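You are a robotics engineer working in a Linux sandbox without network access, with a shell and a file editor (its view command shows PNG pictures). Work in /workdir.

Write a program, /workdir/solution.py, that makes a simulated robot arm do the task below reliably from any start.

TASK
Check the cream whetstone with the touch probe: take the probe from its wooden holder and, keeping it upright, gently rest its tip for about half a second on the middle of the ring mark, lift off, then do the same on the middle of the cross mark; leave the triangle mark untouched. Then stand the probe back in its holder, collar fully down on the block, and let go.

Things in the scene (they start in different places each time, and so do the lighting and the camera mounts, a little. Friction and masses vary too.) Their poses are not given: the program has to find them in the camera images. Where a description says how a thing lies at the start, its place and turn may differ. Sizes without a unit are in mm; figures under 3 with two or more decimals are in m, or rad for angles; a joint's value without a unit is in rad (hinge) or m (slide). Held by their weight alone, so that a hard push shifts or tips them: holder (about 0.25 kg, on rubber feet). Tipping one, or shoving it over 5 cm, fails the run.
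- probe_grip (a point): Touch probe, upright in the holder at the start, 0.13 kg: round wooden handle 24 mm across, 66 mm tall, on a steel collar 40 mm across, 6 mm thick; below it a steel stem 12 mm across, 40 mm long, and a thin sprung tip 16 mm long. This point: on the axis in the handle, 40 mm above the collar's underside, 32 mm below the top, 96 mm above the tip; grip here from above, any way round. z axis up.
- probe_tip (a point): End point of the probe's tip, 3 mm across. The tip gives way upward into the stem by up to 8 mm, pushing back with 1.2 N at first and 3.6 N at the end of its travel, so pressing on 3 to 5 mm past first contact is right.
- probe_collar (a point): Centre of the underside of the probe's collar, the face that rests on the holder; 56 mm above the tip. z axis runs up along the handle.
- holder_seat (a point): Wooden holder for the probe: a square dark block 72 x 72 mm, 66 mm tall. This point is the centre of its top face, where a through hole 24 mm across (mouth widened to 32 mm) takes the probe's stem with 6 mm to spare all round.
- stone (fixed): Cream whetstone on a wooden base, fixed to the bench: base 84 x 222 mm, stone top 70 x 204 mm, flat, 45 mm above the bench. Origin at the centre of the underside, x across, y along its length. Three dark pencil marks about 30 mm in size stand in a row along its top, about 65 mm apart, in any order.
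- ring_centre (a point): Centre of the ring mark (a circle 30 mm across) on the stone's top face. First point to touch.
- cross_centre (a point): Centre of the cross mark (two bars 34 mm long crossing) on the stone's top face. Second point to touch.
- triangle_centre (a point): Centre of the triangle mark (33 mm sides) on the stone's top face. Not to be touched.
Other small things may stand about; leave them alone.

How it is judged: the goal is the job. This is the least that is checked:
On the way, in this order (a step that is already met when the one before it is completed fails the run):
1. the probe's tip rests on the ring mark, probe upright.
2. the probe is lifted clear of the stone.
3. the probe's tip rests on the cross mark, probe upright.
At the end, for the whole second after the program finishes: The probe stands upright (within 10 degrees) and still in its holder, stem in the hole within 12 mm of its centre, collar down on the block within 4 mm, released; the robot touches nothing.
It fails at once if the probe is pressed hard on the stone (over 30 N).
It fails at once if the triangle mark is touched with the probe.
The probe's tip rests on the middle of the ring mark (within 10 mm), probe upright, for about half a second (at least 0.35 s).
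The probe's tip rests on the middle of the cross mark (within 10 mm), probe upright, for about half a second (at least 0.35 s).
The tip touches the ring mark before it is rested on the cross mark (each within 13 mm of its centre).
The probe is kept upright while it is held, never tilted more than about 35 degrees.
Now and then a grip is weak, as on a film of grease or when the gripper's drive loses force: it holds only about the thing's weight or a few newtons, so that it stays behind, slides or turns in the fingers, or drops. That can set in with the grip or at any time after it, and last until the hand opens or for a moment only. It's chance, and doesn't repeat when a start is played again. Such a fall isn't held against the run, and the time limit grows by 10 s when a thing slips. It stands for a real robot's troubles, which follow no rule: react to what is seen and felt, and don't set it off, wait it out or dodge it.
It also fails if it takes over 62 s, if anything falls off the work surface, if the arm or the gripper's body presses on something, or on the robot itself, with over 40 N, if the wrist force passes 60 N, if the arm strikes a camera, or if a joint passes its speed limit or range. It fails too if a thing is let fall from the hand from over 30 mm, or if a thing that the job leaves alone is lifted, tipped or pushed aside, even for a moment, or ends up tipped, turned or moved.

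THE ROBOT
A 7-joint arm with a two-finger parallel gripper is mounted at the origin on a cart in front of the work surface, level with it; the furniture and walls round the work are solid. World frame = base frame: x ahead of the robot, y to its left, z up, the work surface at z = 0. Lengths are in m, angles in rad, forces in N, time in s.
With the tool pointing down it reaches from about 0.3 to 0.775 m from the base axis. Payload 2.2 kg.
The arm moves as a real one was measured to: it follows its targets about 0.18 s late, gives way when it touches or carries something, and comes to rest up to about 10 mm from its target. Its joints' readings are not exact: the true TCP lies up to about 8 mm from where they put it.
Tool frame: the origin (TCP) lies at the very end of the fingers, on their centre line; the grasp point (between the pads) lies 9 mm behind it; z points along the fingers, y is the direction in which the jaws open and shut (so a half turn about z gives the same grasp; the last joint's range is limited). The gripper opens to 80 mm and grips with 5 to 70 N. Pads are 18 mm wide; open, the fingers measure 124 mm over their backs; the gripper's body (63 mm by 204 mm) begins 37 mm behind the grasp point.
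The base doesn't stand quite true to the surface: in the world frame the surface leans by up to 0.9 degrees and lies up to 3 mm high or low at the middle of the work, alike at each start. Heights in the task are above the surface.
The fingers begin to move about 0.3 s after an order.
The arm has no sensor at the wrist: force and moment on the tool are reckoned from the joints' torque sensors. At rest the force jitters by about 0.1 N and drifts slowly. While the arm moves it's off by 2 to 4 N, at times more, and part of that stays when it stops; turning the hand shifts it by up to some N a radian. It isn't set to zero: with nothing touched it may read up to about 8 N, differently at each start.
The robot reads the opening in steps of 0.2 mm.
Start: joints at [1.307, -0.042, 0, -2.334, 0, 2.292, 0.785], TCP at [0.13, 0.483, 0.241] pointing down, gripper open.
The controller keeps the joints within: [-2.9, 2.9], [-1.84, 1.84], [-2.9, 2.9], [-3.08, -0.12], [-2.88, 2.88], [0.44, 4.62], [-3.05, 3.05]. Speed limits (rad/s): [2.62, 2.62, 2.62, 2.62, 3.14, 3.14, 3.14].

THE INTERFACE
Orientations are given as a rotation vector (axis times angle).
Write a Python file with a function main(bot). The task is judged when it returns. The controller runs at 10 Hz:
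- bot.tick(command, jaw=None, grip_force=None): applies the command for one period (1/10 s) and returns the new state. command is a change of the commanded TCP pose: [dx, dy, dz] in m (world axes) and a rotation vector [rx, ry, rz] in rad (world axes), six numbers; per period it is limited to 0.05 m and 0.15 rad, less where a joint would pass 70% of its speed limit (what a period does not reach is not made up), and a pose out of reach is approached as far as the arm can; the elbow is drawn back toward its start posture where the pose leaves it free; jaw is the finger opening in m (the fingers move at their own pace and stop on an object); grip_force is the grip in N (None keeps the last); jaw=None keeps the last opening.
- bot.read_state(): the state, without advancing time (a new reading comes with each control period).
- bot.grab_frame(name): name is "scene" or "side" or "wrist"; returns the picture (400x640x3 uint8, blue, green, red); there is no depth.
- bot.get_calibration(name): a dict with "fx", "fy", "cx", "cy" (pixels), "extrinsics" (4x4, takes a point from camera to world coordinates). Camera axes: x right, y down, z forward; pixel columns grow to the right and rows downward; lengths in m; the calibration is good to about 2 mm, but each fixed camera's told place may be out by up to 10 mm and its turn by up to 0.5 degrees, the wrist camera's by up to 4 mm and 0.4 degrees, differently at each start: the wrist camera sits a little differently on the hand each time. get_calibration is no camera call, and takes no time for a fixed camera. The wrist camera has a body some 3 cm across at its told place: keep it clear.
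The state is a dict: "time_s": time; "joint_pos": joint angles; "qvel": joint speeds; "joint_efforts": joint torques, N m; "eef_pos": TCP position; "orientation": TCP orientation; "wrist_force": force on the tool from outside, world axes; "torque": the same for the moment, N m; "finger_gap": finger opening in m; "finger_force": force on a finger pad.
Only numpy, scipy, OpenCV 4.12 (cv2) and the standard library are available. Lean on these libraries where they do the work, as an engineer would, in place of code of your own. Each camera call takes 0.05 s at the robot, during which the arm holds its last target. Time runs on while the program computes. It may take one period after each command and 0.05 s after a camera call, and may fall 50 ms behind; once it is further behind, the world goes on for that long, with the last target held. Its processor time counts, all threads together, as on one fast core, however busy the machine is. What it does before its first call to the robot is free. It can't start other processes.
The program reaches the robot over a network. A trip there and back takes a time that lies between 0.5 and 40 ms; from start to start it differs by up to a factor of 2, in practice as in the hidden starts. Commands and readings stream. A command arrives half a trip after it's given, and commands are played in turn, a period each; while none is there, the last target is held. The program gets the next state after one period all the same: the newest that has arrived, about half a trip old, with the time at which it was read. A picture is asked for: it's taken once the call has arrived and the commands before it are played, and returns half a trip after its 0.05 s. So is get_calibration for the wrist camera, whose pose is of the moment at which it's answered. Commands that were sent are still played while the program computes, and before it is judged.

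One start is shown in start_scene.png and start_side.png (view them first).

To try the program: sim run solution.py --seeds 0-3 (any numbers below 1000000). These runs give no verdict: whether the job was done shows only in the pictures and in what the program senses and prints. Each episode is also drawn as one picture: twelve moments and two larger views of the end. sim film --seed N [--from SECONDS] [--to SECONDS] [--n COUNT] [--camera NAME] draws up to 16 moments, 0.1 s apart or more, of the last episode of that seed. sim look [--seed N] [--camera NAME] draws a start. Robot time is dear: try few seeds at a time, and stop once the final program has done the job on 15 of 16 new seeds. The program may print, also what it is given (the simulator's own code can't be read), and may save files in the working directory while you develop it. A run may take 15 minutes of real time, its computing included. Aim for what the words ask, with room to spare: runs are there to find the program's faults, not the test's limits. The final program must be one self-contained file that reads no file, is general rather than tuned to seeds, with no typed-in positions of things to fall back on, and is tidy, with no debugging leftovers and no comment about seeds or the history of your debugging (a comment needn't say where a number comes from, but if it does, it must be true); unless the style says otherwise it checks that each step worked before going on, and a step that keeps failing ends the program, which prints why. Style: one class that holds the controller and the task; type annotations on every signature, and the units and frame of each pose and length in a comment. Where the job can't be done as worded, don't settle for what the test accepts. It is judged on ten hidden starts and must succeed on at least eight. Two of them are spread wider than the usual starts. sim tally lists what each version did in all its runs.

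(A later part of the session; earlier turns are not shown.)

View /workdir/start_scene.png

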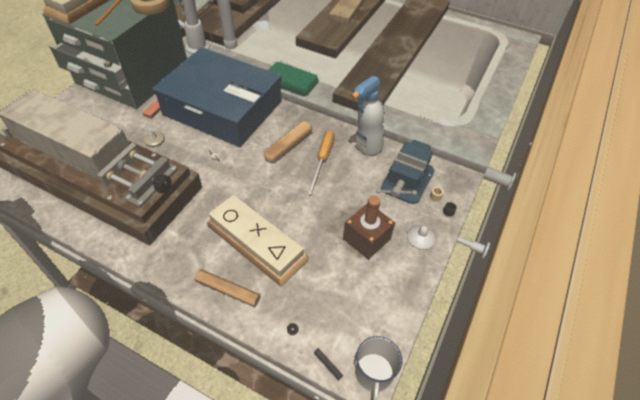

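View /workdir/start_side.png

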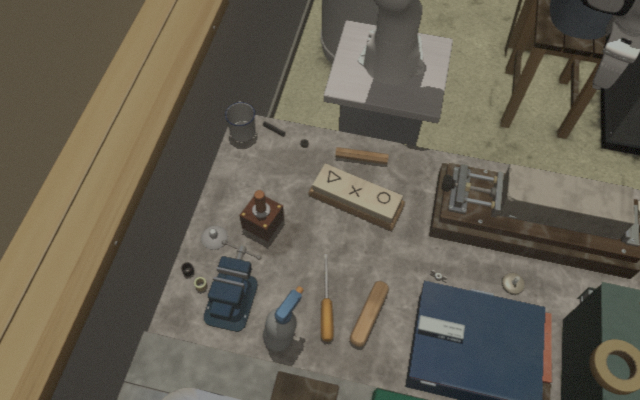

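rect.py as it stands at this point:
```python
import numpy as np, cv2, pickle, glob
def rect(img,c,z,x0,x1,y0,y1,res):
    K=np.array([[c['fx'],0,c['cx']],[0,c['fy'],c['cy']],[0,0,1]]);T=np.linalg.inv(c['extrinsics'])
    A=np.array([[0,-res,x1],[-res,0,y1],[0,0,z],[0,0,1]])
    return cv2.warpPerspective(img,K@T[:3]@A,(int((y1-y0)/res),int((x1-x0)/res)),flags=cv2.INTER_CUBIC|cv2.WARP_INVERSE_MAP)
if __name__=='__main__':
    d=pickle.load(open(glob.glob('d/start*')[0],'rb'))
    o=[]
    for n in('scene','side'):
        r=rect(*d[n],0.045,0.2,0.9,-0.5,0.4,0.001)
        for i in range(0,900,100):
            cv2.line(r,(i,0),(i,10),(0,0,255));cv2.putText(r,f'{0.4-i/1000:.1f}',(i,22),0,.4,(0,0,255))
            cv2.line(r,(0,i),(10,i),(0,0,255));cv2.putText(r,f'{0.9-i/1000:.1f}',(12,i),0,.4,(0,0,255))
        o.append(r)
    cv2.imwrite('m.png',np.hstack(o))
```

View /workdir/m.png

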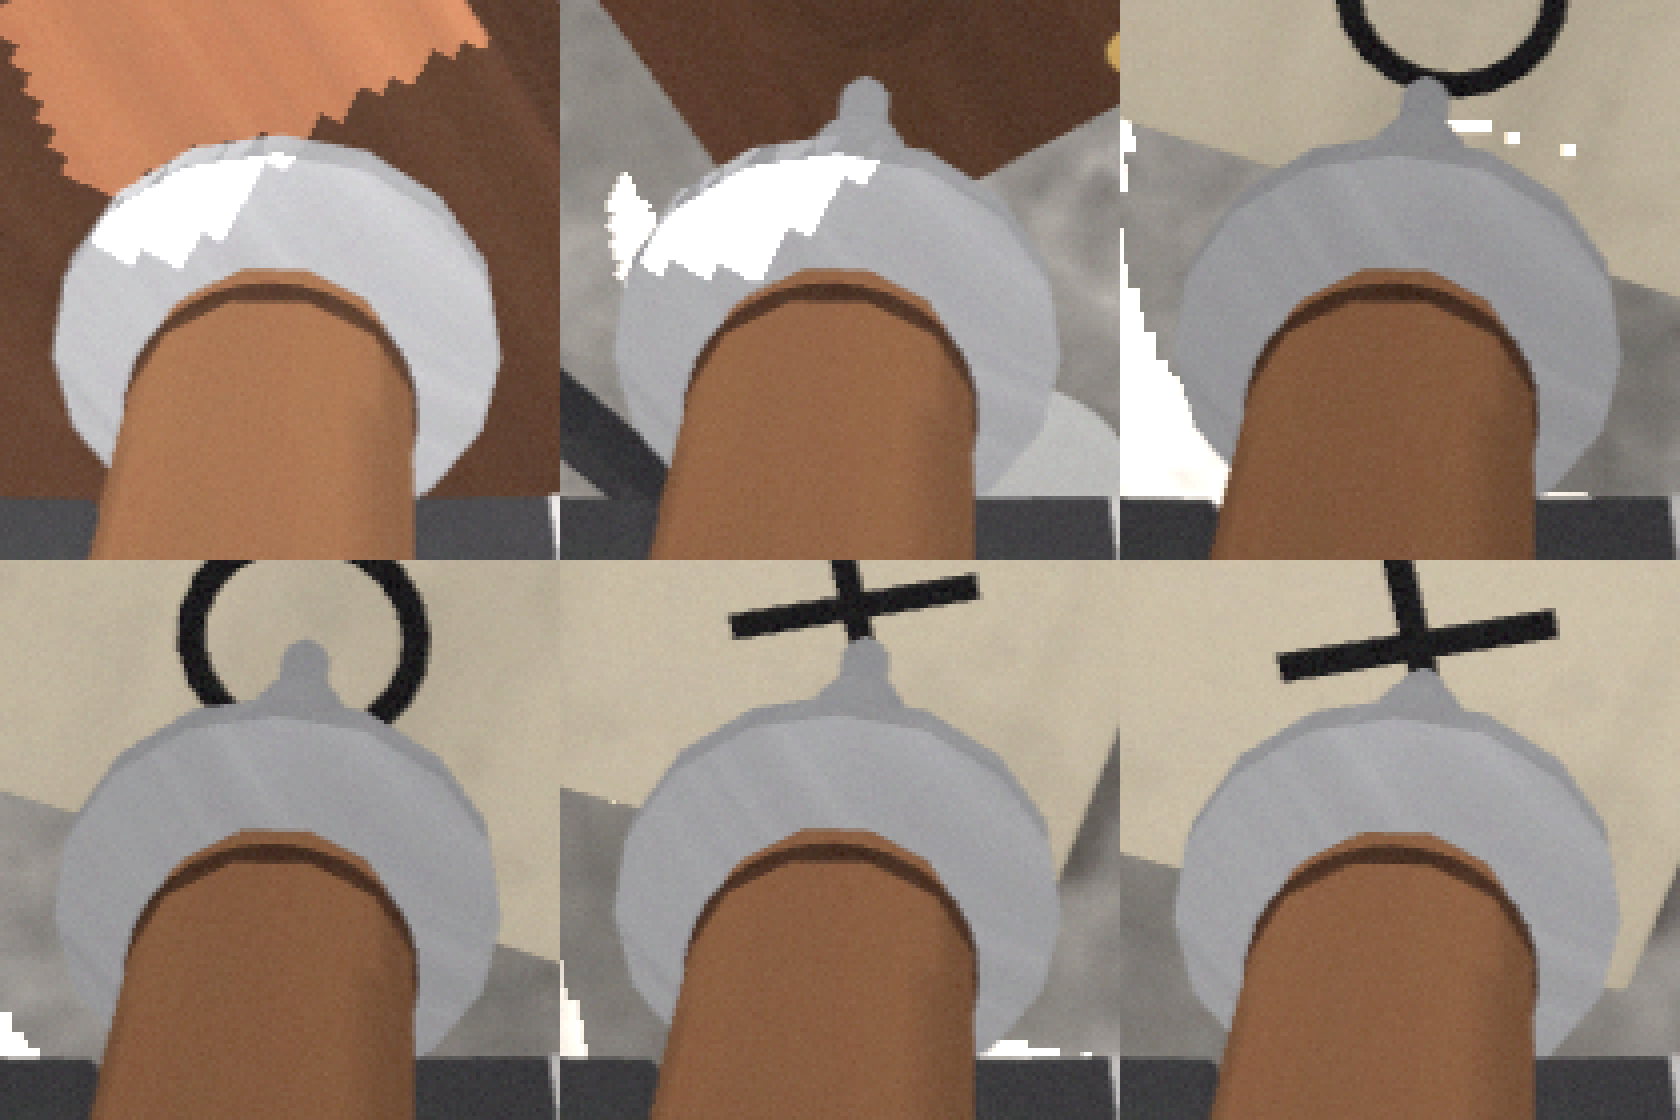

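```bash
cd /workdir; cat > solution.py <<'E'
"""Check a whetstone with a touch probe: ring mark, cross mark, then back to the holder.

The fixed cameras say roughly where the stone and the holder are. Everything exact, the
probe's place in the hand included, is measured with the wrist camera, so that errors in
its mount and in the joint readings largely cancel. Contacts are found by force.

Units are m, rad, N and s. "World" is the robot's base frame. "Tool" is the TCP frame,
z along the fingers and y along the jaws' travel; the wrist camera is on its +x side.
"""
import itertools
from collections import deque
from typing import Any, Callable

import cv2
import numpy as np
from scipy.optimize import least_squares
from scipy.spatial.transform import Rotation

Array = np.ndarray
View = tuple[Array, Array, Array]  # BGR picture, 3x4 world-to-pixel matrix, camera place (m, world)
Landmark = tuple[Array, Array]  # centre (m, world), its pattern as seen from straight above

UP = np.array([0.0, 0.0, 1.0])  # world
PERIOD = 0.1  # s

# Sizes of the things, m.
STONE_HEIGHT = 0.045  # above the bench
HOLDER_HEIGHT = 0.066  # above the bench
MARK_SPACING = 0.065
RING_RADIUS = 0.0141  # to the middle of the pencil line
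PIN_SPACING = 0.058  # side of the square of brass pins on the holder's top
PIN_RADIUS = 0.0036
COLLAR_RADIUS = 0.020
COLLAR_THICKNESS = 0.006
HANDLE_RADIUS = 0.012
TIP_LENGTH = 0.056  # from the collar's underside to the tip

# Where the fixed cameras search: a square that covers the arm's reach over the bench.
SEARCH_CENTRE = (0.54, 0.0)  # m, world x and y
SEARCH_HALF = 0.42  # m, half its side
COARSE_PIXEL = 0.002  # m per pixel in top views made from the fixed cameras
FINE_PIXEL = 0.0004  # m per pixel in top views made from the wrist camera

# Heights, m along world z.
STONE_LOOK = 0.135  # TCP above the stone's top
HOLDER_LOOK = 0.105  # TCP above the holder's top
GRIP_HEIGHT = 0.031  # TCP above the collar's underside, which puts the pads at 40 mm
CARRY_HEIGHT = 0.028  # tip above the holder's top
HOVER_HEIGHT = 0.016  # tip above a mark, or above the holder's top, for the last look
PRESS_DEPTH = 0.004  # travel past first contact

JAW_OPEN = 0.06  # m
GRIP_FORCE = 40.0  # N
CREEP_SPEED = 0.008  # m/s, while feeling for a contact
MAX_FAILURES = 4


class WhetstoneCheck:
    """Arm controller, perception and task. A step that fails raises RuntimeError."""

    def __init__(self, bot: Any) -> None:
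        self.bot = bot
        self.state = bot.read_state()
        self.goal = self.state["eef_pos"].copy()  # wanted TCP position, m, world
        self.turn = Rotation.from_rotvec(self.state["orientation"])  # wanted TCP turn, world
        self.commanded = self.goal.copy()  # TCP position last ordered, m, world
        self.trim = np.zeros(3)  # added to the goal to overcome joint friction, m, world
        self.past_goals = deque([self.goal] * 3, maxlen=3)  # m, world, oldest first

        # 3x4 tool-to-pixel matrix of the wrist camera, and its place (m, tool).
        tool = np.eye(4)
        tool[:3, :3], tool[:3, 3] = self.turn.as_matrix(), self.goal
        calibration = bot.get_calibration("wrist")
        self.hand_projection = self.projection(calibration) @ tool
        self.hand_eye = (np.linalg.inv(tool) @ calibration["extrinsics"])[:3, 3]

        self.holding = False
        self.tip = np.zeros(3)  # the point that is steered: probe's tip, else TCP; m, tool
        self.axis = np.array([0.0, 0.0, 1.0])  # unit vector from handle to tip, tool
        self.tip_as_gripped = np.zeros(3)  # m, tool
        self.marks: dict[str, Landmark] = {}
        self.seat = np.zeros(3)  # centre of the holder's top, m, world
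        self.pins = np.zeros((1, 1), np.float32)  # their pattern round the seat
        self.holder_yaw = 0.0  # of the hand at the holder, rad about world z

    # ------------------------------------------------------------------ arm control

    def tip_position(self) -> Array:
        """Measured place of the steered point (m, world)."""
        return self.state["eef_pos"] + Rotation.from_rotvec(self.state["orientation"]).apply(self.tip)

    def tick(self, goal: Array, turn: Rotation | None = None, gain: Array | float = 0.0,
             jaw: float | None = None) -> None:
        """Order a TCP pose (m, world) for one period; gain feeds the error into the trim."""
        turn = self.turn if turn is None else turn
        due = 0.6 * self.past_goals[0] + 0.4 * self.past_goals[1]  # the arm follows late
        error = due + self.turn.apply(self.tip) - self.tip_position()
        self.trim = np.clip(self.trim + gain * error, -0.012, 0.012)
        step = np.r_[goal + self.trim - self.commanded, (turn * self.turn.inv()).as_rotvec()]
        self.state = self.bot.tick(step, jaw=jaw, grip_force=GRIP_FORCE)
        self.commanded, self.goal, self.turn = goal + self.trim, goal, turn
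        self.past_goals.append(goal)
        if self.holding and self.state["finger_gap"] < HANDLE_RADIUS:
            self.forget_probe()
            raise RuntimeError("the probe slipped out of the fingers")

    def move(self, place: Array, yaw: float, speed: float, precise: bool = False) -> None:
        """Take the steered point straight to place (m, world), the probe upright.

        yaw is the heading of tool x (rad about world z) and speed the mean speed (m/s).
        A precise move corrects its sideways error as it goes.
        """
        upright = Rotation.align_vectors([[0.0, 0.0, 1.0]], [self.axis])[0]
        turn = Rotation.from_euler("xz", [np.pi, yaw]) * upright
        start, start_turn, start_trim = self.goal, self.turn, self.trim
        shift = place - turn.apply(self.tip) - start
        twist = (turn * start_turn.inv()).as_rotvec()
        distance = np.linalg.norm(shift)
        seconds = max(distance / speed, 2.8 * np.sqrt(distance), np.linalg.norm(twist) / 0.8, 0.3)
        force = self.state["wrist_force"]
        for phase in np.linspace(0.0, 1.0, int(np.ceil(seconds / PERIOD)) + 1)[1:]:
            share = phase * phase * (3 - 2 * phase)
            if not precise:
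                self.trim = start_trim * (1 - share)
            self.tick(start + share * shift, Rotation.from_rotvec(share * twist) * start_turn,
                      np.array([0.25, 0.25, 0.0]) if precise else 0.0)
            push = self.state["wrist_force"] - force
            if np.linalg.norm(push) > 10.0 and push @ shift < 0 and precise or np.linalg.norm(push) > 22.0:
                self.halt()
                raise RuntimeError("the hand or the probe ran into something")

    def halt(self) -> None:
        """Draw the goal back to where the arm is."""
        self.trim = np.zeros(3)
        self.tick(self.state["eef_pos"].copy())

    def settle(self, tolerance: float | None = None) -> None:
        """Wait for the arm to come to rest; if given, within tolerance (m) of its goal."""
        for count in range(15):
            before = self.tip_position()
            error = self.goal + self.turn.apply(self.tip) - before
            near = tolerance is None or np.abs(error).max() < tolerance
            self.tick(self.goal, gain=0.0 if near or count < 2 else 0.3)
            if count >= 2 and near and np.linalg.norm(self.tip_position() - before) < 0.0007:
                return

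    def creep(self, place: Array, window: float) -> tuple[float, float]:
        """Lower the steered point onto place (m, world) until the force steps up.

        The contact must come within window (m) of place's height. Returns the point's height
        at the contact (m, world) and the vertical force reading before it (N).
        """
        heights, forces = [], []
        gain = np.array([0.2, 0.2, 0.0])
        while self.tip_position()[2] > place[2] - window and len(forces) < 60:
            sideways = (place - self.turn.apply(self.tip) - self.goal) * [1, 1, 0]
            self.tick(self.goal + 0.5 * sideways - CREEP_SPEED * PERIOD * UP, gain=gain)
            heights.append(self.tip_position()[2])
            forces.append(self.state["wrist_force"][2])
            if len(forces) < 4:
                continue
            free = float(np.median(forces[-7:-2]))
            if min(forces[-2:]) > free + 0.8 and heights[-2] < place[2] + window:
                return (heights[-3] + heights[-2]) / 2, free
            if forces[-1] > min(forces) + 6.0:
                self.halt()
                raise RuntimeError("met something hard on the way down")
        raise RuntimeError("felt no contact where the surface should be")

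    def set_jaws(self, opening: float) -> None:
        """Move the fingers toward opening (m) and wait until they stop."""
        for count in range(20):
            gap = self.state["finger_gap"]
            self.tick(self.goal, jaw=opening)
            if count >= 5 and abs(self.state["finger_gap"] - gap) < 0.0005:
                return

    # ------------------------------------------------------------------ pictures

    @staticmethod
    def projection(calibration: dict[str, Any]) -> Array:
        """3x4 matrix from world points (m) to pixels."""
        lens = np.array([[calibration["fx"], 0, calibration["cx"]],
                         [0, calibration["fy"], calibration["cy"]], [0, 0, 1]])
        return lens @ np.linalg.inv(calibration["extrinsics"])[:3]

    def look(self, camera: str = "wrist") -> View:
        picture = self.bot.grab_frame(camera)
        calibration = self.bot.get_calibration(camera)
        return picture, self.projection(calibration), np.asarray(calibration["extrinsics"])[:3, 3]

    @staticmethod
    def top_view(view: View, centre: Array, half: float, pixel: float) -> tuple[Array, Array]:
        """Redraw the level square round centre (m, world), half (m) each way, from above.

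        Returns the picture and the 3x3 matrix from its (column, row, 1) to the world (m).
        """
        reach = round(half / pixel)
        to_world = np.array([[pixel, 0, centre[0] - reach * pixel],
                             [0, pixel, centre[1] - reach * pixel], [0, 0, centre[2]], [0, 0, 1]])
        picture = cv2.warpPerspective(view[0], view[1] @ to_world, (2 * reach + 1,) * 2,
                                      flags=cv2.INTER_LINEAR | cv2.WARP_INVERSE_MAP)
        return picture, to_world[:3]

    @staticmethod
    def tints(picture: Array) -> tuple[Array, Array]:
        """Redness and yellowness as log colour ratios, which shadows hardly change."""
        level = np.log(cv2.GaussianBlur(picture.astype(np.float32), (0, 0), 0.8) + 4)
        return level[..., 2] - level[..., 1], level[..., 1] - level[..., 0]

    @staticmethod
    def erase_lines(picture: Array, pixel: float) -> Array:
        """A top view (pixel in m) without its thin dark lines."""
        size = round(0.011 / pixel) | 1
        return cv2.morphologyEx(picture, cv2.MORPH_CLOSE, np.ones((size, size), np.uint8))

    def ink(self, picture: Array) -> Array:
        """Mask of the pencil lines in a fine top view."""
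        green = picture[..., 1]
        return (green < 0.55 * self.erase_lines(green, FINE_PIXEL)).astype(np.uint8)

    def brass(self, picture: Array) -> Array:
        """Mask of the holder's brass pins."""
        red, yellow = self.tints(picture)
        return ((yellow > red + 0.08) & (yellow > 0.25)).astype(np.uint8)

    @staticmethod
    def ring_mean(values: Array, inner: float, outer: float) -> Array:
        """Mean of a coarse top view between two radii (m) round each pixel."""
        reach = round(outer / COARSE_PIXEL)
        radius = np.hypot(*np.mgrid[-reach:reach + 1, -reach:reach + 1]) * COARSE_PIXEL
        ring = ((radius >= inner) & (radius < outer)).astype(np.float32)
        return cv2.filter2D(values, -1, ring / ring.sum())

    # ------------------------------------------------------------------ finding things

    def stone_score(self, picture: Array) -> Array:
        """High in a coarse top view in the middle of three marks in a row on cream."""
        clean = self.erase_lines(picture, COARSE_PIXEL)
        dark = 1 - (picture[..., 1] + np.float32(4)) / (clean[..., 1] + np.float32(4))
        red, yellow = self.tints(clean)
        mark = self.ring_mean(dark, 0, 0.018) - 2 * self.ring_mean(dark, 0.022, 0.028)
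        mark = cv2.dilate(mark * (cv2.blur(yellow - red, (21, 21)) > 0.02), np.ones((7, 7)))
        ends = np.zeros_like(mark)
        for angle in np.linspace(0, np.pi, 24, endpoint=False):
            step = np.rint(np.array([np.cos(angle), np.sin(angle)]) * MARK_SPACING / COARSE_PIXEL)
            pair = [np.roll(mark, sign * step.astype(int), (0, 1)) for sign in (1, -1)]
            ends = np.maximum(ends, np.minimum(*pair))
        return np.minimum(ends, mark)

    def holder_score(self, picture: Array) -> Array:
        """High in a coarse top view on an evenly red-brown patch of the holder's size."""
        red, yellow = self.tints(picture)
        brown = np.clip(np.minimum(red, 2 * red - yellow), 0, 0.5)
        mean = self.ring_mean(brown, 0.024, 0.036)
        spread = np.sqrt(np.maximum(self.ring_mean(brown ** 2, 0.024, 0.036) - mean ** 2, 0))
        return mean - 0.5 * spread - self.ring_mean(brown, 0.062, 0.078)

    def find_roughly(self, views: list[View], height: float, score: Callable[[Array], Array]) -> Array:
        """The place (m, world) at height (m) that scores best over all the views."""
        total = 0.0
        for view in views:
            picture, to_world = self.top_view(view, np.r_[SEARCH_CENTRE, height], SEARCH_HALF, COARSE_PIXEL)
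            total = total + cv2.GaussianBlur(score(picture), (0, 0), 2)
        return to_world @ [*cv2.minMaxLoc(total)[3], 1]

    def find_marks(self, view: View, near: Array) -> dict[str, Landmark]:
        """Tell the three marks apart round near (m, world). The ring's size gives their height."""
        picture, to_world = self.top_view(view, near, 0.115, FINE_PIXEL)
        count, labels, boxes, _ = cv2.connectedComponentsWithStats(self.ink(picture))
        shapes: dict[str, list[tuple[Array, float]]] = {"ring": [], "cross": [], "triangle": []}
        for label in range(1, count):
            left, top, width, height, _ = boxes[label]
            if not 0.021 < min(width, height) * FINE_PIXEL <= max(width, height) * FINE_PIXEL < 0.044:
                continue
            rows, columns = np.nonzero(labels[top:top + height, left:left + width] == label)
            points = np.c_[columns + left, rows + top, np.ones(len(rows))] @ to_world.T
            centre = points.mean(axis=0)
            radii = np.linalg.norm(points - centre, axis=1)
            name = "cross" if radii.min() < 0.003 else "ring" if radii.std() < 0.002 else "triangle"
            shapes[name].append((centre, radii.mean()))
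        for (ring, radius), (cross, _), (triangle, _) in itertools.product(*shapes.values()):
            gaps = sorted(np.linalg.norm(a - b) for a, b in itertools.combinations((ring, cross, triangle), 2))
            if np.allclose(gaps, np.array([1, 1, 2]) * MARK_SPACING, rtol=0.25):
                centres = [view[2] + (seen - view[2]) * RING_RADIUS / radius for seen in (ring, cross)]
                return {name: (centre, self.ink(self.top_view(view, centre, 0.022, FINE_PIXEL)[0]))
                        for name, centre in zip(("ring", "cross"), centres)}
        raise RuntimeError("cannot make out the three marks on the stone")

    def find_holder(self, view: View, near: Array) -> Landmark:
        """Find the seat round near (m, world) from three of the pins; their spacing gives its height."""
        picture, to_world = self.top_view(view, near, 0.085, FINE_PIXEL)
        _, _, boxes, centres = cv2.connectedComponentsWithStats(self.brass(picture))
        sizes = boxes[:, cv2.CC_STAT_AREA] * FINE_PIXEL ** 2 / (np.pi * PIN_RADIUS ** 2)
        pins = [(to_world @ [*centre, 1], size) for centre, size in zip(centres, sizes) if 0.45 < size < 1.8]
        fits = []
        for (corner, _), (first, _), (second, _) in itertools.permutations(pins, 3):
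            misfit = np.linalg.norm(np.cross(UP, first - corner) - (second - corner))
            side = np.linalg.norm(first - second) / np.sqrt(2)
            if misfit < 0.004 and abs(side / PIN_SPACING - 1) < 0.15:
                fits.append((misfit, PIN_SPACING / side, (first + second) / 2, (first - second) / 2))
        if not fits:
            raise RuntimeError("cannot make out the holder")
        _, scale, middle, arm = min(fits, key=lambda fit: fit[0])
        reach = round(0.047 / FINE_PIXEL)
        pattern = np.zeros((2 * reach + 1,) * 2, np.uint8)
        for offset in (arm, -arm, np.cross(UP, arm), -np.cross(UP, arm)):
            column, row = np.rint(offset[:2] * scale / FINE_PIXEL).astype(int) + reach
            cv2.circle(pattern, (int(column), int(row)), round(PIN_RADIUS / FINE_PIXEL), 1, -1)
        return view[2] + (middle - view[2]) * scale, pattern

    def find_again(self, view: View, landmark: Landmark, mask: Callable[[Array], Array]) -> Array:
        """Place (m, world) of a known landmark, of which the probe may hide a part."""
        centre, pattern = landmark
        margin = 40  # pixels searched each way
        picture, _ = self.top_view(view, centre, (len(pattern) // 2 + margin) * FINE_PIXEL, FINE_PIXEL)
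        overlap = cv2.matchTemplate(mask(picture), pattern, cv2.TM_CCORR) / pattern.sum()
        _, best, _, at = cv2.minMaxLoc(cv2.GaussianBlur(overlap, (0, 0), 1))
        if best < 0.28:
            raise RuntimeError("lost sight of the target under the probe")
        return centre + np.r_[np.subtract(at, margin) * FINE_PIXEL, 0.0]

    def find_collar(self, view: View) -> Array | None:
        """Centre (m, world) of the collar's underside if the probe stands in the holder."""
        picture, to_world = self.top_view(view, self.seat, 0.034, FINE_PIXEL)
        red, _ = self.tints(picture)
        steel = (red < 0.5 * np.percentile(red, 75)).astype(np.uint8)
        outlines, _ = cv2.findContours(steel, cv2.RETR_EXTERNAL, cv2.CHAIN_APPROX_SIMPLE)
        for outline in outlines:
            centre, radius = cv2.minEnclosingCircle(outline)
            collar = to_world @ [*centre, 1]
            if abs(radius * FINE_PIXEL - COLLAR_RADIUS) < 0.003 and np.linalg.norm(collar - self.seat) < 0.012:
                return collar
        return None

    # ------------------------------------------------------------------ the probe in the hand

    def hand_pixel(self, point: Array) -> Array:
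        """Wrist camera pixel (column, row) of a point (m, tool)."""
        pixel = self.hand_projection @ np.r_[point, 1.0]
        return pixel[:2] / pixel[2]

    def handle_outline(self, picture: Array) -> Array:
        """Edge pixels of the brown handle against the grey collar and the fingers."""
        red, _ = self.tints(picture)
        column, row = self.hand_pixel(np.array([HANDLE_RADIUS, 0.0, -0.009])).astype(int)
        row = min(row, len(red) - 6)
        level = np.median(red[row - 5:row + 5, column - 10:column + 10])
        if level < 0.15:
            raise RuntimeError("no handle to be seen between the fingers")
        outlines, _ = cv2.findContours((red > 0.55 * level).astype(np.uint8), cv2.RETR_LIST, cv2.CHAIN_APPROX_NONE)
        edges = np.vstack(outlines)[:, 0]
        return edges

    def measure_probe(self, picture: Array) -> None:
        """Update the tip and the axis by fitting the handle, a cylinder, to its outline."""
        raise NotImplementedError
E
cat > a3.py <<'E'
import cv2,numpy as np,pickle
from scipy.spatial.transform import Rotation
import solution as S
from rect import *
L,F=pickle.load(open('d/p2.pkl','rb'))
print('max force dev',np.ptp([l[2]['wrist_force'] for l in L],axis=0))
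d=pickle.load(open(glob.glob('d/start*')[0],'rb'))
P=[S.WhetstoneCheck.projection(d[n][1]) for n in('scene','side')]
for a,b in (((374,60),(1383-900,0)),):pass
cv2.imwrite('m.png',np.hstack([cv2.resize(d['scene'][0][40:160,320:440],None,fx=5,fy=5),cv2.resize(d['side'][0][260:380,230:350],None,fx=5,fy=5)]))
E
python3 a3.py
```

View /workdir/m.png

```text
max force dev [7.62172087 8.5007351  5.77355799]
```

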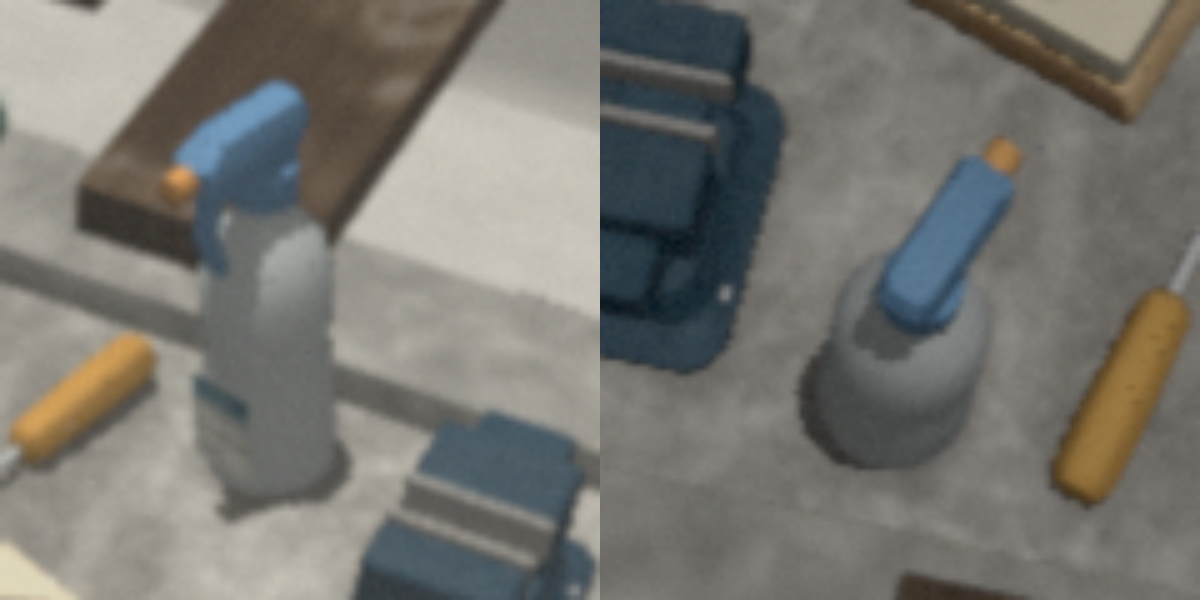

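```bash
cd /workdir; python3 - <<'E'
s=open('solution.py').read()
s=s[:s.index('    def handle_outline')]
s=s.replace('''        level = np.log(cv2.GaussianBlur(picture.astype(np.float32), (0, 0), 0.8) + 4)''','''        level = np.log(picture + np.float32(4))''')
s=s.replace('''        red, yellow = self.tints(picture)
        return ((yellow''','''        red, yellow = self.tints(cv2.blur(picture, (3, 3)))
        return ((yellow''').replace('''        red, yellow = self.tints(picture)
        brown''','''        red, yellow = self.tints(cv2.blur(picture, (3, 3)))
        brown''')
s+='''    def handle_outline(self, picture: Array) -> tuple[Array, Array]:
        """Pixels on the edge of the brown handle, and the one where its front meets the collar."""
        red = cv2.medianBlur(self.tints(picture)[0], 3)
        front = np.array([HANDLE_RADIUS, self.tip[1], 0.0])  # m, tool
        track = np.array([self.hand_pixel(front + [0, 0, z]) for z in np.arange(-0.012, 0.09, 0.0005)])
        track = np.rint(track[track[:, 1] < len(red) - 1]).astype(int)
        along = red[track[:, 1], track[:, 0]]
        level = np.median(along[:20])
        brown = along > 0.5 * level
        if level < 0.15 or brown.all():
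            raise RuntimeError("no probe to be seen between the fingers")
        foot = track[np.argmin(brown)]
        outlines, _ = cv2.findContours((red > 0.5 * level).astype(np.uint8), cv2.RETR_LIST, cv2.CHAIN_APPROX_NONE)
        edge = np.vstack(outlines)[:, 0]
        close = (abs(edge[:, 0] - foot[0]) < 80) & (edge[:, 1] > foot[1] - 6) & (edge[:, 1] < len(red) - 2)
        return edge[close], foot

    def measure_probe(self, picture: Array) -> None:
        """Update the tip and the axis by fitting the handle, a cylinder, to its outline."""
        edge, foot = self.handle_outline(picture)
        rays = np.c_[np.vstack([edge, foot]), np.ones(len(edge) + 1)] @ np.linalg.inv(self.hand_projection[:, :3]).T
        rays, foot_ray = rays[:-1], rays[-1]

        def misfit(pose: Array) -> Array:
            """Gap (m) from each ray to the handle; pose is its foot (m, tool) and its lean (rad)."""
            frame = Rotation.from_rotvec([pose[3], pose[4], 0]).as_matrix()
            eye, sight = (self.hand_eye - pose[:3]) @ frame, rays @ frame
            nearest = -(sight[:, :2] @ eye[:2]) / (sight[:, :2] ** 2).sum(axis=1)
            reach = np.minimum(nearest, -eye[2] / sight[:, 2])
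            return np.linalg.norm(eye[:2] + reach[:, None] * sight[:, :2], axis=1) - HANDLE_RADIUS

        guess = self.hand_eye + foot_ray * (HANDLE_RADIUS - self.hand_eye[0]) / foot_ray[0]
        pose = np.array([0.0, self.tip[1], guess[2], 0.0, 0.0])
        for slack in (0.002, 0.0004):
            pose = least_squares(misfit, pose, loss="cauchy", f_scale=slack, max_nfev=15,
                                 x_scale=[1e-3, 1e-3, 1e-3, 0.02, 0.02]).x
        print(pose[:3]*1e3,np.degrees(pose[3:]),len(rays),(abs(misfit(pose)) < 0.0006).sum())
        if (abs(misfit(pose)) < 0.0006).sum() < 150:
            raise RuntimeError("cannot make out the probe in the hand")
        self.axis = Rotation.from_rotvec([pose[3], pose[4], 0]).apply([0.0, 0.0, 1.0])
        self.tip = pose[:3] + (COLLAR_THICKNESS + TIP_LENGTH) * self.axis
'''
open('solution.py','w').write(s)
E
cat > a3.py <<'E'
import cv2,numpy as np,pickle,time
import solution as S
from rect import *
np.set_printoptions(precision=2,suppress=True,linewidth=150)
L,F=pickle.load(open('d/p2.pkl','rb'))
d=pickle.load(open(glob.glob('d/start*')[0],'rb'))
P=[S.WhetstoneCheck.projection(d[n][1]) for n in('scene','side')]
X=cv2.triangulatePoints(*P,np.array([355.6,77.2]),np.array([310.8,291.4]));print('nozzle',(X/X[3]).T*1e3)
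class B:
    def read_state(s): return d['s']
    def get_calibration(s,n): return d[n][1]
w=S.WhetstoneCheck(B())
V=lambda f:(f[0],w.projection(f[1]),f[1]['extrinsics'][:3,3])
vs=[V(d[n]) for n in('scene','side')]
t=time.process_time();a=w.find_roughly(vs,.045,w.stone_score);b=w.find_roughly(vs,.066,w.holder_score);print(a,b,time.process_time()-t)
t=time.process_time();M=w.find_marks(V(F[0]),a);print({k:v[0]*1e3 for k,v in M.items()},time.process_time()-t)
for i in(1,2,17):
    t=time.process_time();H=w.find_holder(V(F[i]),b);w.seat=H[0];print(H[0]*1e3,w.find_collar(V(F[i]))*1e3,time.process_time()-t)
for i in(5,14,15,16): print(i,w.find_again(V(F[i]),H,w.brass)*1e3,w.find_collar(V(F[i])))
for i in range(6,14): print(i,w.find_again(V(F[i]),M['ring' if i<10 else 'cross'],w.ink)*1e3)
for i in range(4,17):
    t=time.process_time();w.measure_probe(F[i][0]);print('   ',i,w.tip*1e3,w.hand_pixel(w.tip),round(time.process_time()-t,3))
E
python3 a3.py
```

```text
nozzle [[ 777.09  -64.16  182.91 1000.  ]]
[ 0.61 -0.12  0.04] [ 0.44 -0.25  0.07] 0.0949878999999999
{'ring': array([ 613.7 , -128.55,   53.32]), 'cross': array([ 597.7 , -192.1 ,   53.32])} 0.009500880000000045
[ 437.19 -261.67   74.22] [ 436.43 -262.01   74.22] 0.007261479999999931
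[ 441.48 -262.58   71.92] [ 440.67 -262.9    71.92] 0.006149729999999964
[ 439.05 -261.92   74.68] [ 439.2  -266.96   74.68] 0.005999489999999996
5 [ 438.65 -262.32   74.68] None
14 [ 437.45 -262.32   74.68] None
15 [ 441.85 -261.92   74.68] None
16 [ 441.45 -259.92   74.68] None
6 [ 618.1  -126.55   53.32]
7 [ 615.3  -128.55   53.32]
8 [ 613.3  -128.15   53.32]
9 [ 612.9  -128.55   53.32]
10 [ 594.9  -194.5    53.32]
11 [ 595.3  -192.1    53.32]
12 [ 596.1  -191.3    53.32]
13 [ 595.7  -191.7    53.32]
[-3.11  1.29 20.42] [0.68 0.39] 476 282
    4 [-2.69  0.55 82.41] [301.24 222.87] 0.018
[-4.11  1.14 21.93] [ 0.88 -1.12] 291 291
    5 [-5.33  0.2  83.92] [300.85 226.41] 0.009
[-4.2   1.18 22.09] [ 0.86 -1.24] 291 291
    6 [-5.54  0.25 84.07] [300.98 226.66] 0.011
[-4.05  1.23 21.88] [ 0.76 -0.78] 291 291
    7 [-4.89  0.41 83.87] [301.25 225.66] 0.011
[-4.26  1.2  21.97] [ 0.83 -1.22] 291 291
    8 [-5.58  0.3  83.95] [301.07 226.83] 0.01
[-4.18  1.2  22.  ] [ 0.83 -1.07] 291 291
    9 [-5.34  0.3  83.98] [301.06 226.38] 0.01
[-4.2   1.2  22.06] [ 0.84 -1.19] 291 289
    10 [-5.49  0.29 84.04] [301.05 226.59] 0.011
[-4.16  1.2  21.98] [ 0.83 -1.11] 291 291
    11 [-5.35  0.3  83.96] [301.06 226.42] 0.011
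[-4.55  1.14 22.08] [ 0.97 -1.92] 289 289
    12 [-6.62  0.09 84.04] [300.72 228.64] 0.011
[-4.18  1.18 21.92] [ 0.85 -1.09] 290 290
    13 [-5.36  0.26 83.9 ] [300.98 226.48] 0.011
[-4.09  1.15 21.91] [ 0.84 -1.07] 291 290
    14 [-5.25  0.24 83.89] [300.92 226.3 ] 0.01
[-4.17  1.16 21.97] [ 0.84 -1.1 ] 291 290
    15 [-5.36  0.25 83.96] [300.96 226.43] 0.011
[-3.1   1.27 20.4 ] [0.73 0.31] 477 281
    16 [-2.76  0.47 82.4 ] [301.1  223.03] 0.014
```

```bash
cd /workdir; cat >> a3.py <<'E'
from scipy.spatial.transform import Rotation
print('----')
for i in (4,7):
  edge,foot=w.handle_outline(F[i][0])
  rays=np.c_[edge,np.ones(len(edge))]@np.linalg.inv(w.hand_projection[:,:3]).T
  pose=np.array([-3.11e-3,1.29e-3,20.42e-3,.012,.005])
  frame=Rotation.from_rotvec([pose[3],pose[4],0]).as_matrix();eye,sight=(w.hand_eye-pose[:3])@frame,rays@frame
  near=-(sight[:,:2]@eye[:2])/(sight[:,:2]**2).sum(1);reach=np.minimum(near,-eye[2]/sight[:,2]);P=eye+reach[:,None]*sight
  r=np.linalg.norm(P[:,:2],axis=1)
  if i==7:
    o=np.argsort(np.arctan2(edge[:,0]-290,400-edge[:,1]+0.))
    for k in o[::7]: print(edge[k],(P[k,2]*1e3).round(1),(r[k]*1e3).round(2))
E
python3 a3.py | sed -n '/----/,$p'
```

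```text
----
[232 397] -43.9 11.88
[233 390] -41.9 12.06
[236 383] -39.7 11.78
[237 376] -37.5 11.97
[239 369] -35.2 11.92
[241 362] -32.8 11.87
[242 355] -30.4 12.07
[244 348] -27.7 12.02
[246 341] -24.9 11.97
[248 334] -22.0 11.91
[250 327] -18.9 11.85
[252 320] -15.7 11.79
[254 313] -12.3 11.73
[255 306] -8.8 11.97
[257 299] -5.0 11.9
[258 292] -1.2 12.17
[262 285] 0.0 11.67
[267 278] 0.0 11.75
[274 273] -0.0 11.72
[281 270] 0.0 11.77
[288 267] 0.0 12.41
[295 268] 0.0 11.99
[302 268] 0.0 12.42
[309 271] -0.0 12.21
[316 275] -0.0 12.27
[320 282] 0.0 11.45
[325 289] 0.0 11.77
[328 296] 0.0 12.3
[328 303] -3.6 12.23
[327 312] -8.3 11.82
[327 317] -10.8 11.78
[328 324] -14.3 12.05
[328 331] -17.5 11.99
[328 338] -20.6 11.94
[328 345] -23.5 11.89
[328 352] -26.3 11.84
[328 359] -28.9 11.79
[328 366] -31.5 11.75
[328 373] -33.9 11.71
[330 380] -36.3 12.19
[331 387] -38.6 12.4
[331 394] -40.7 12.35
```

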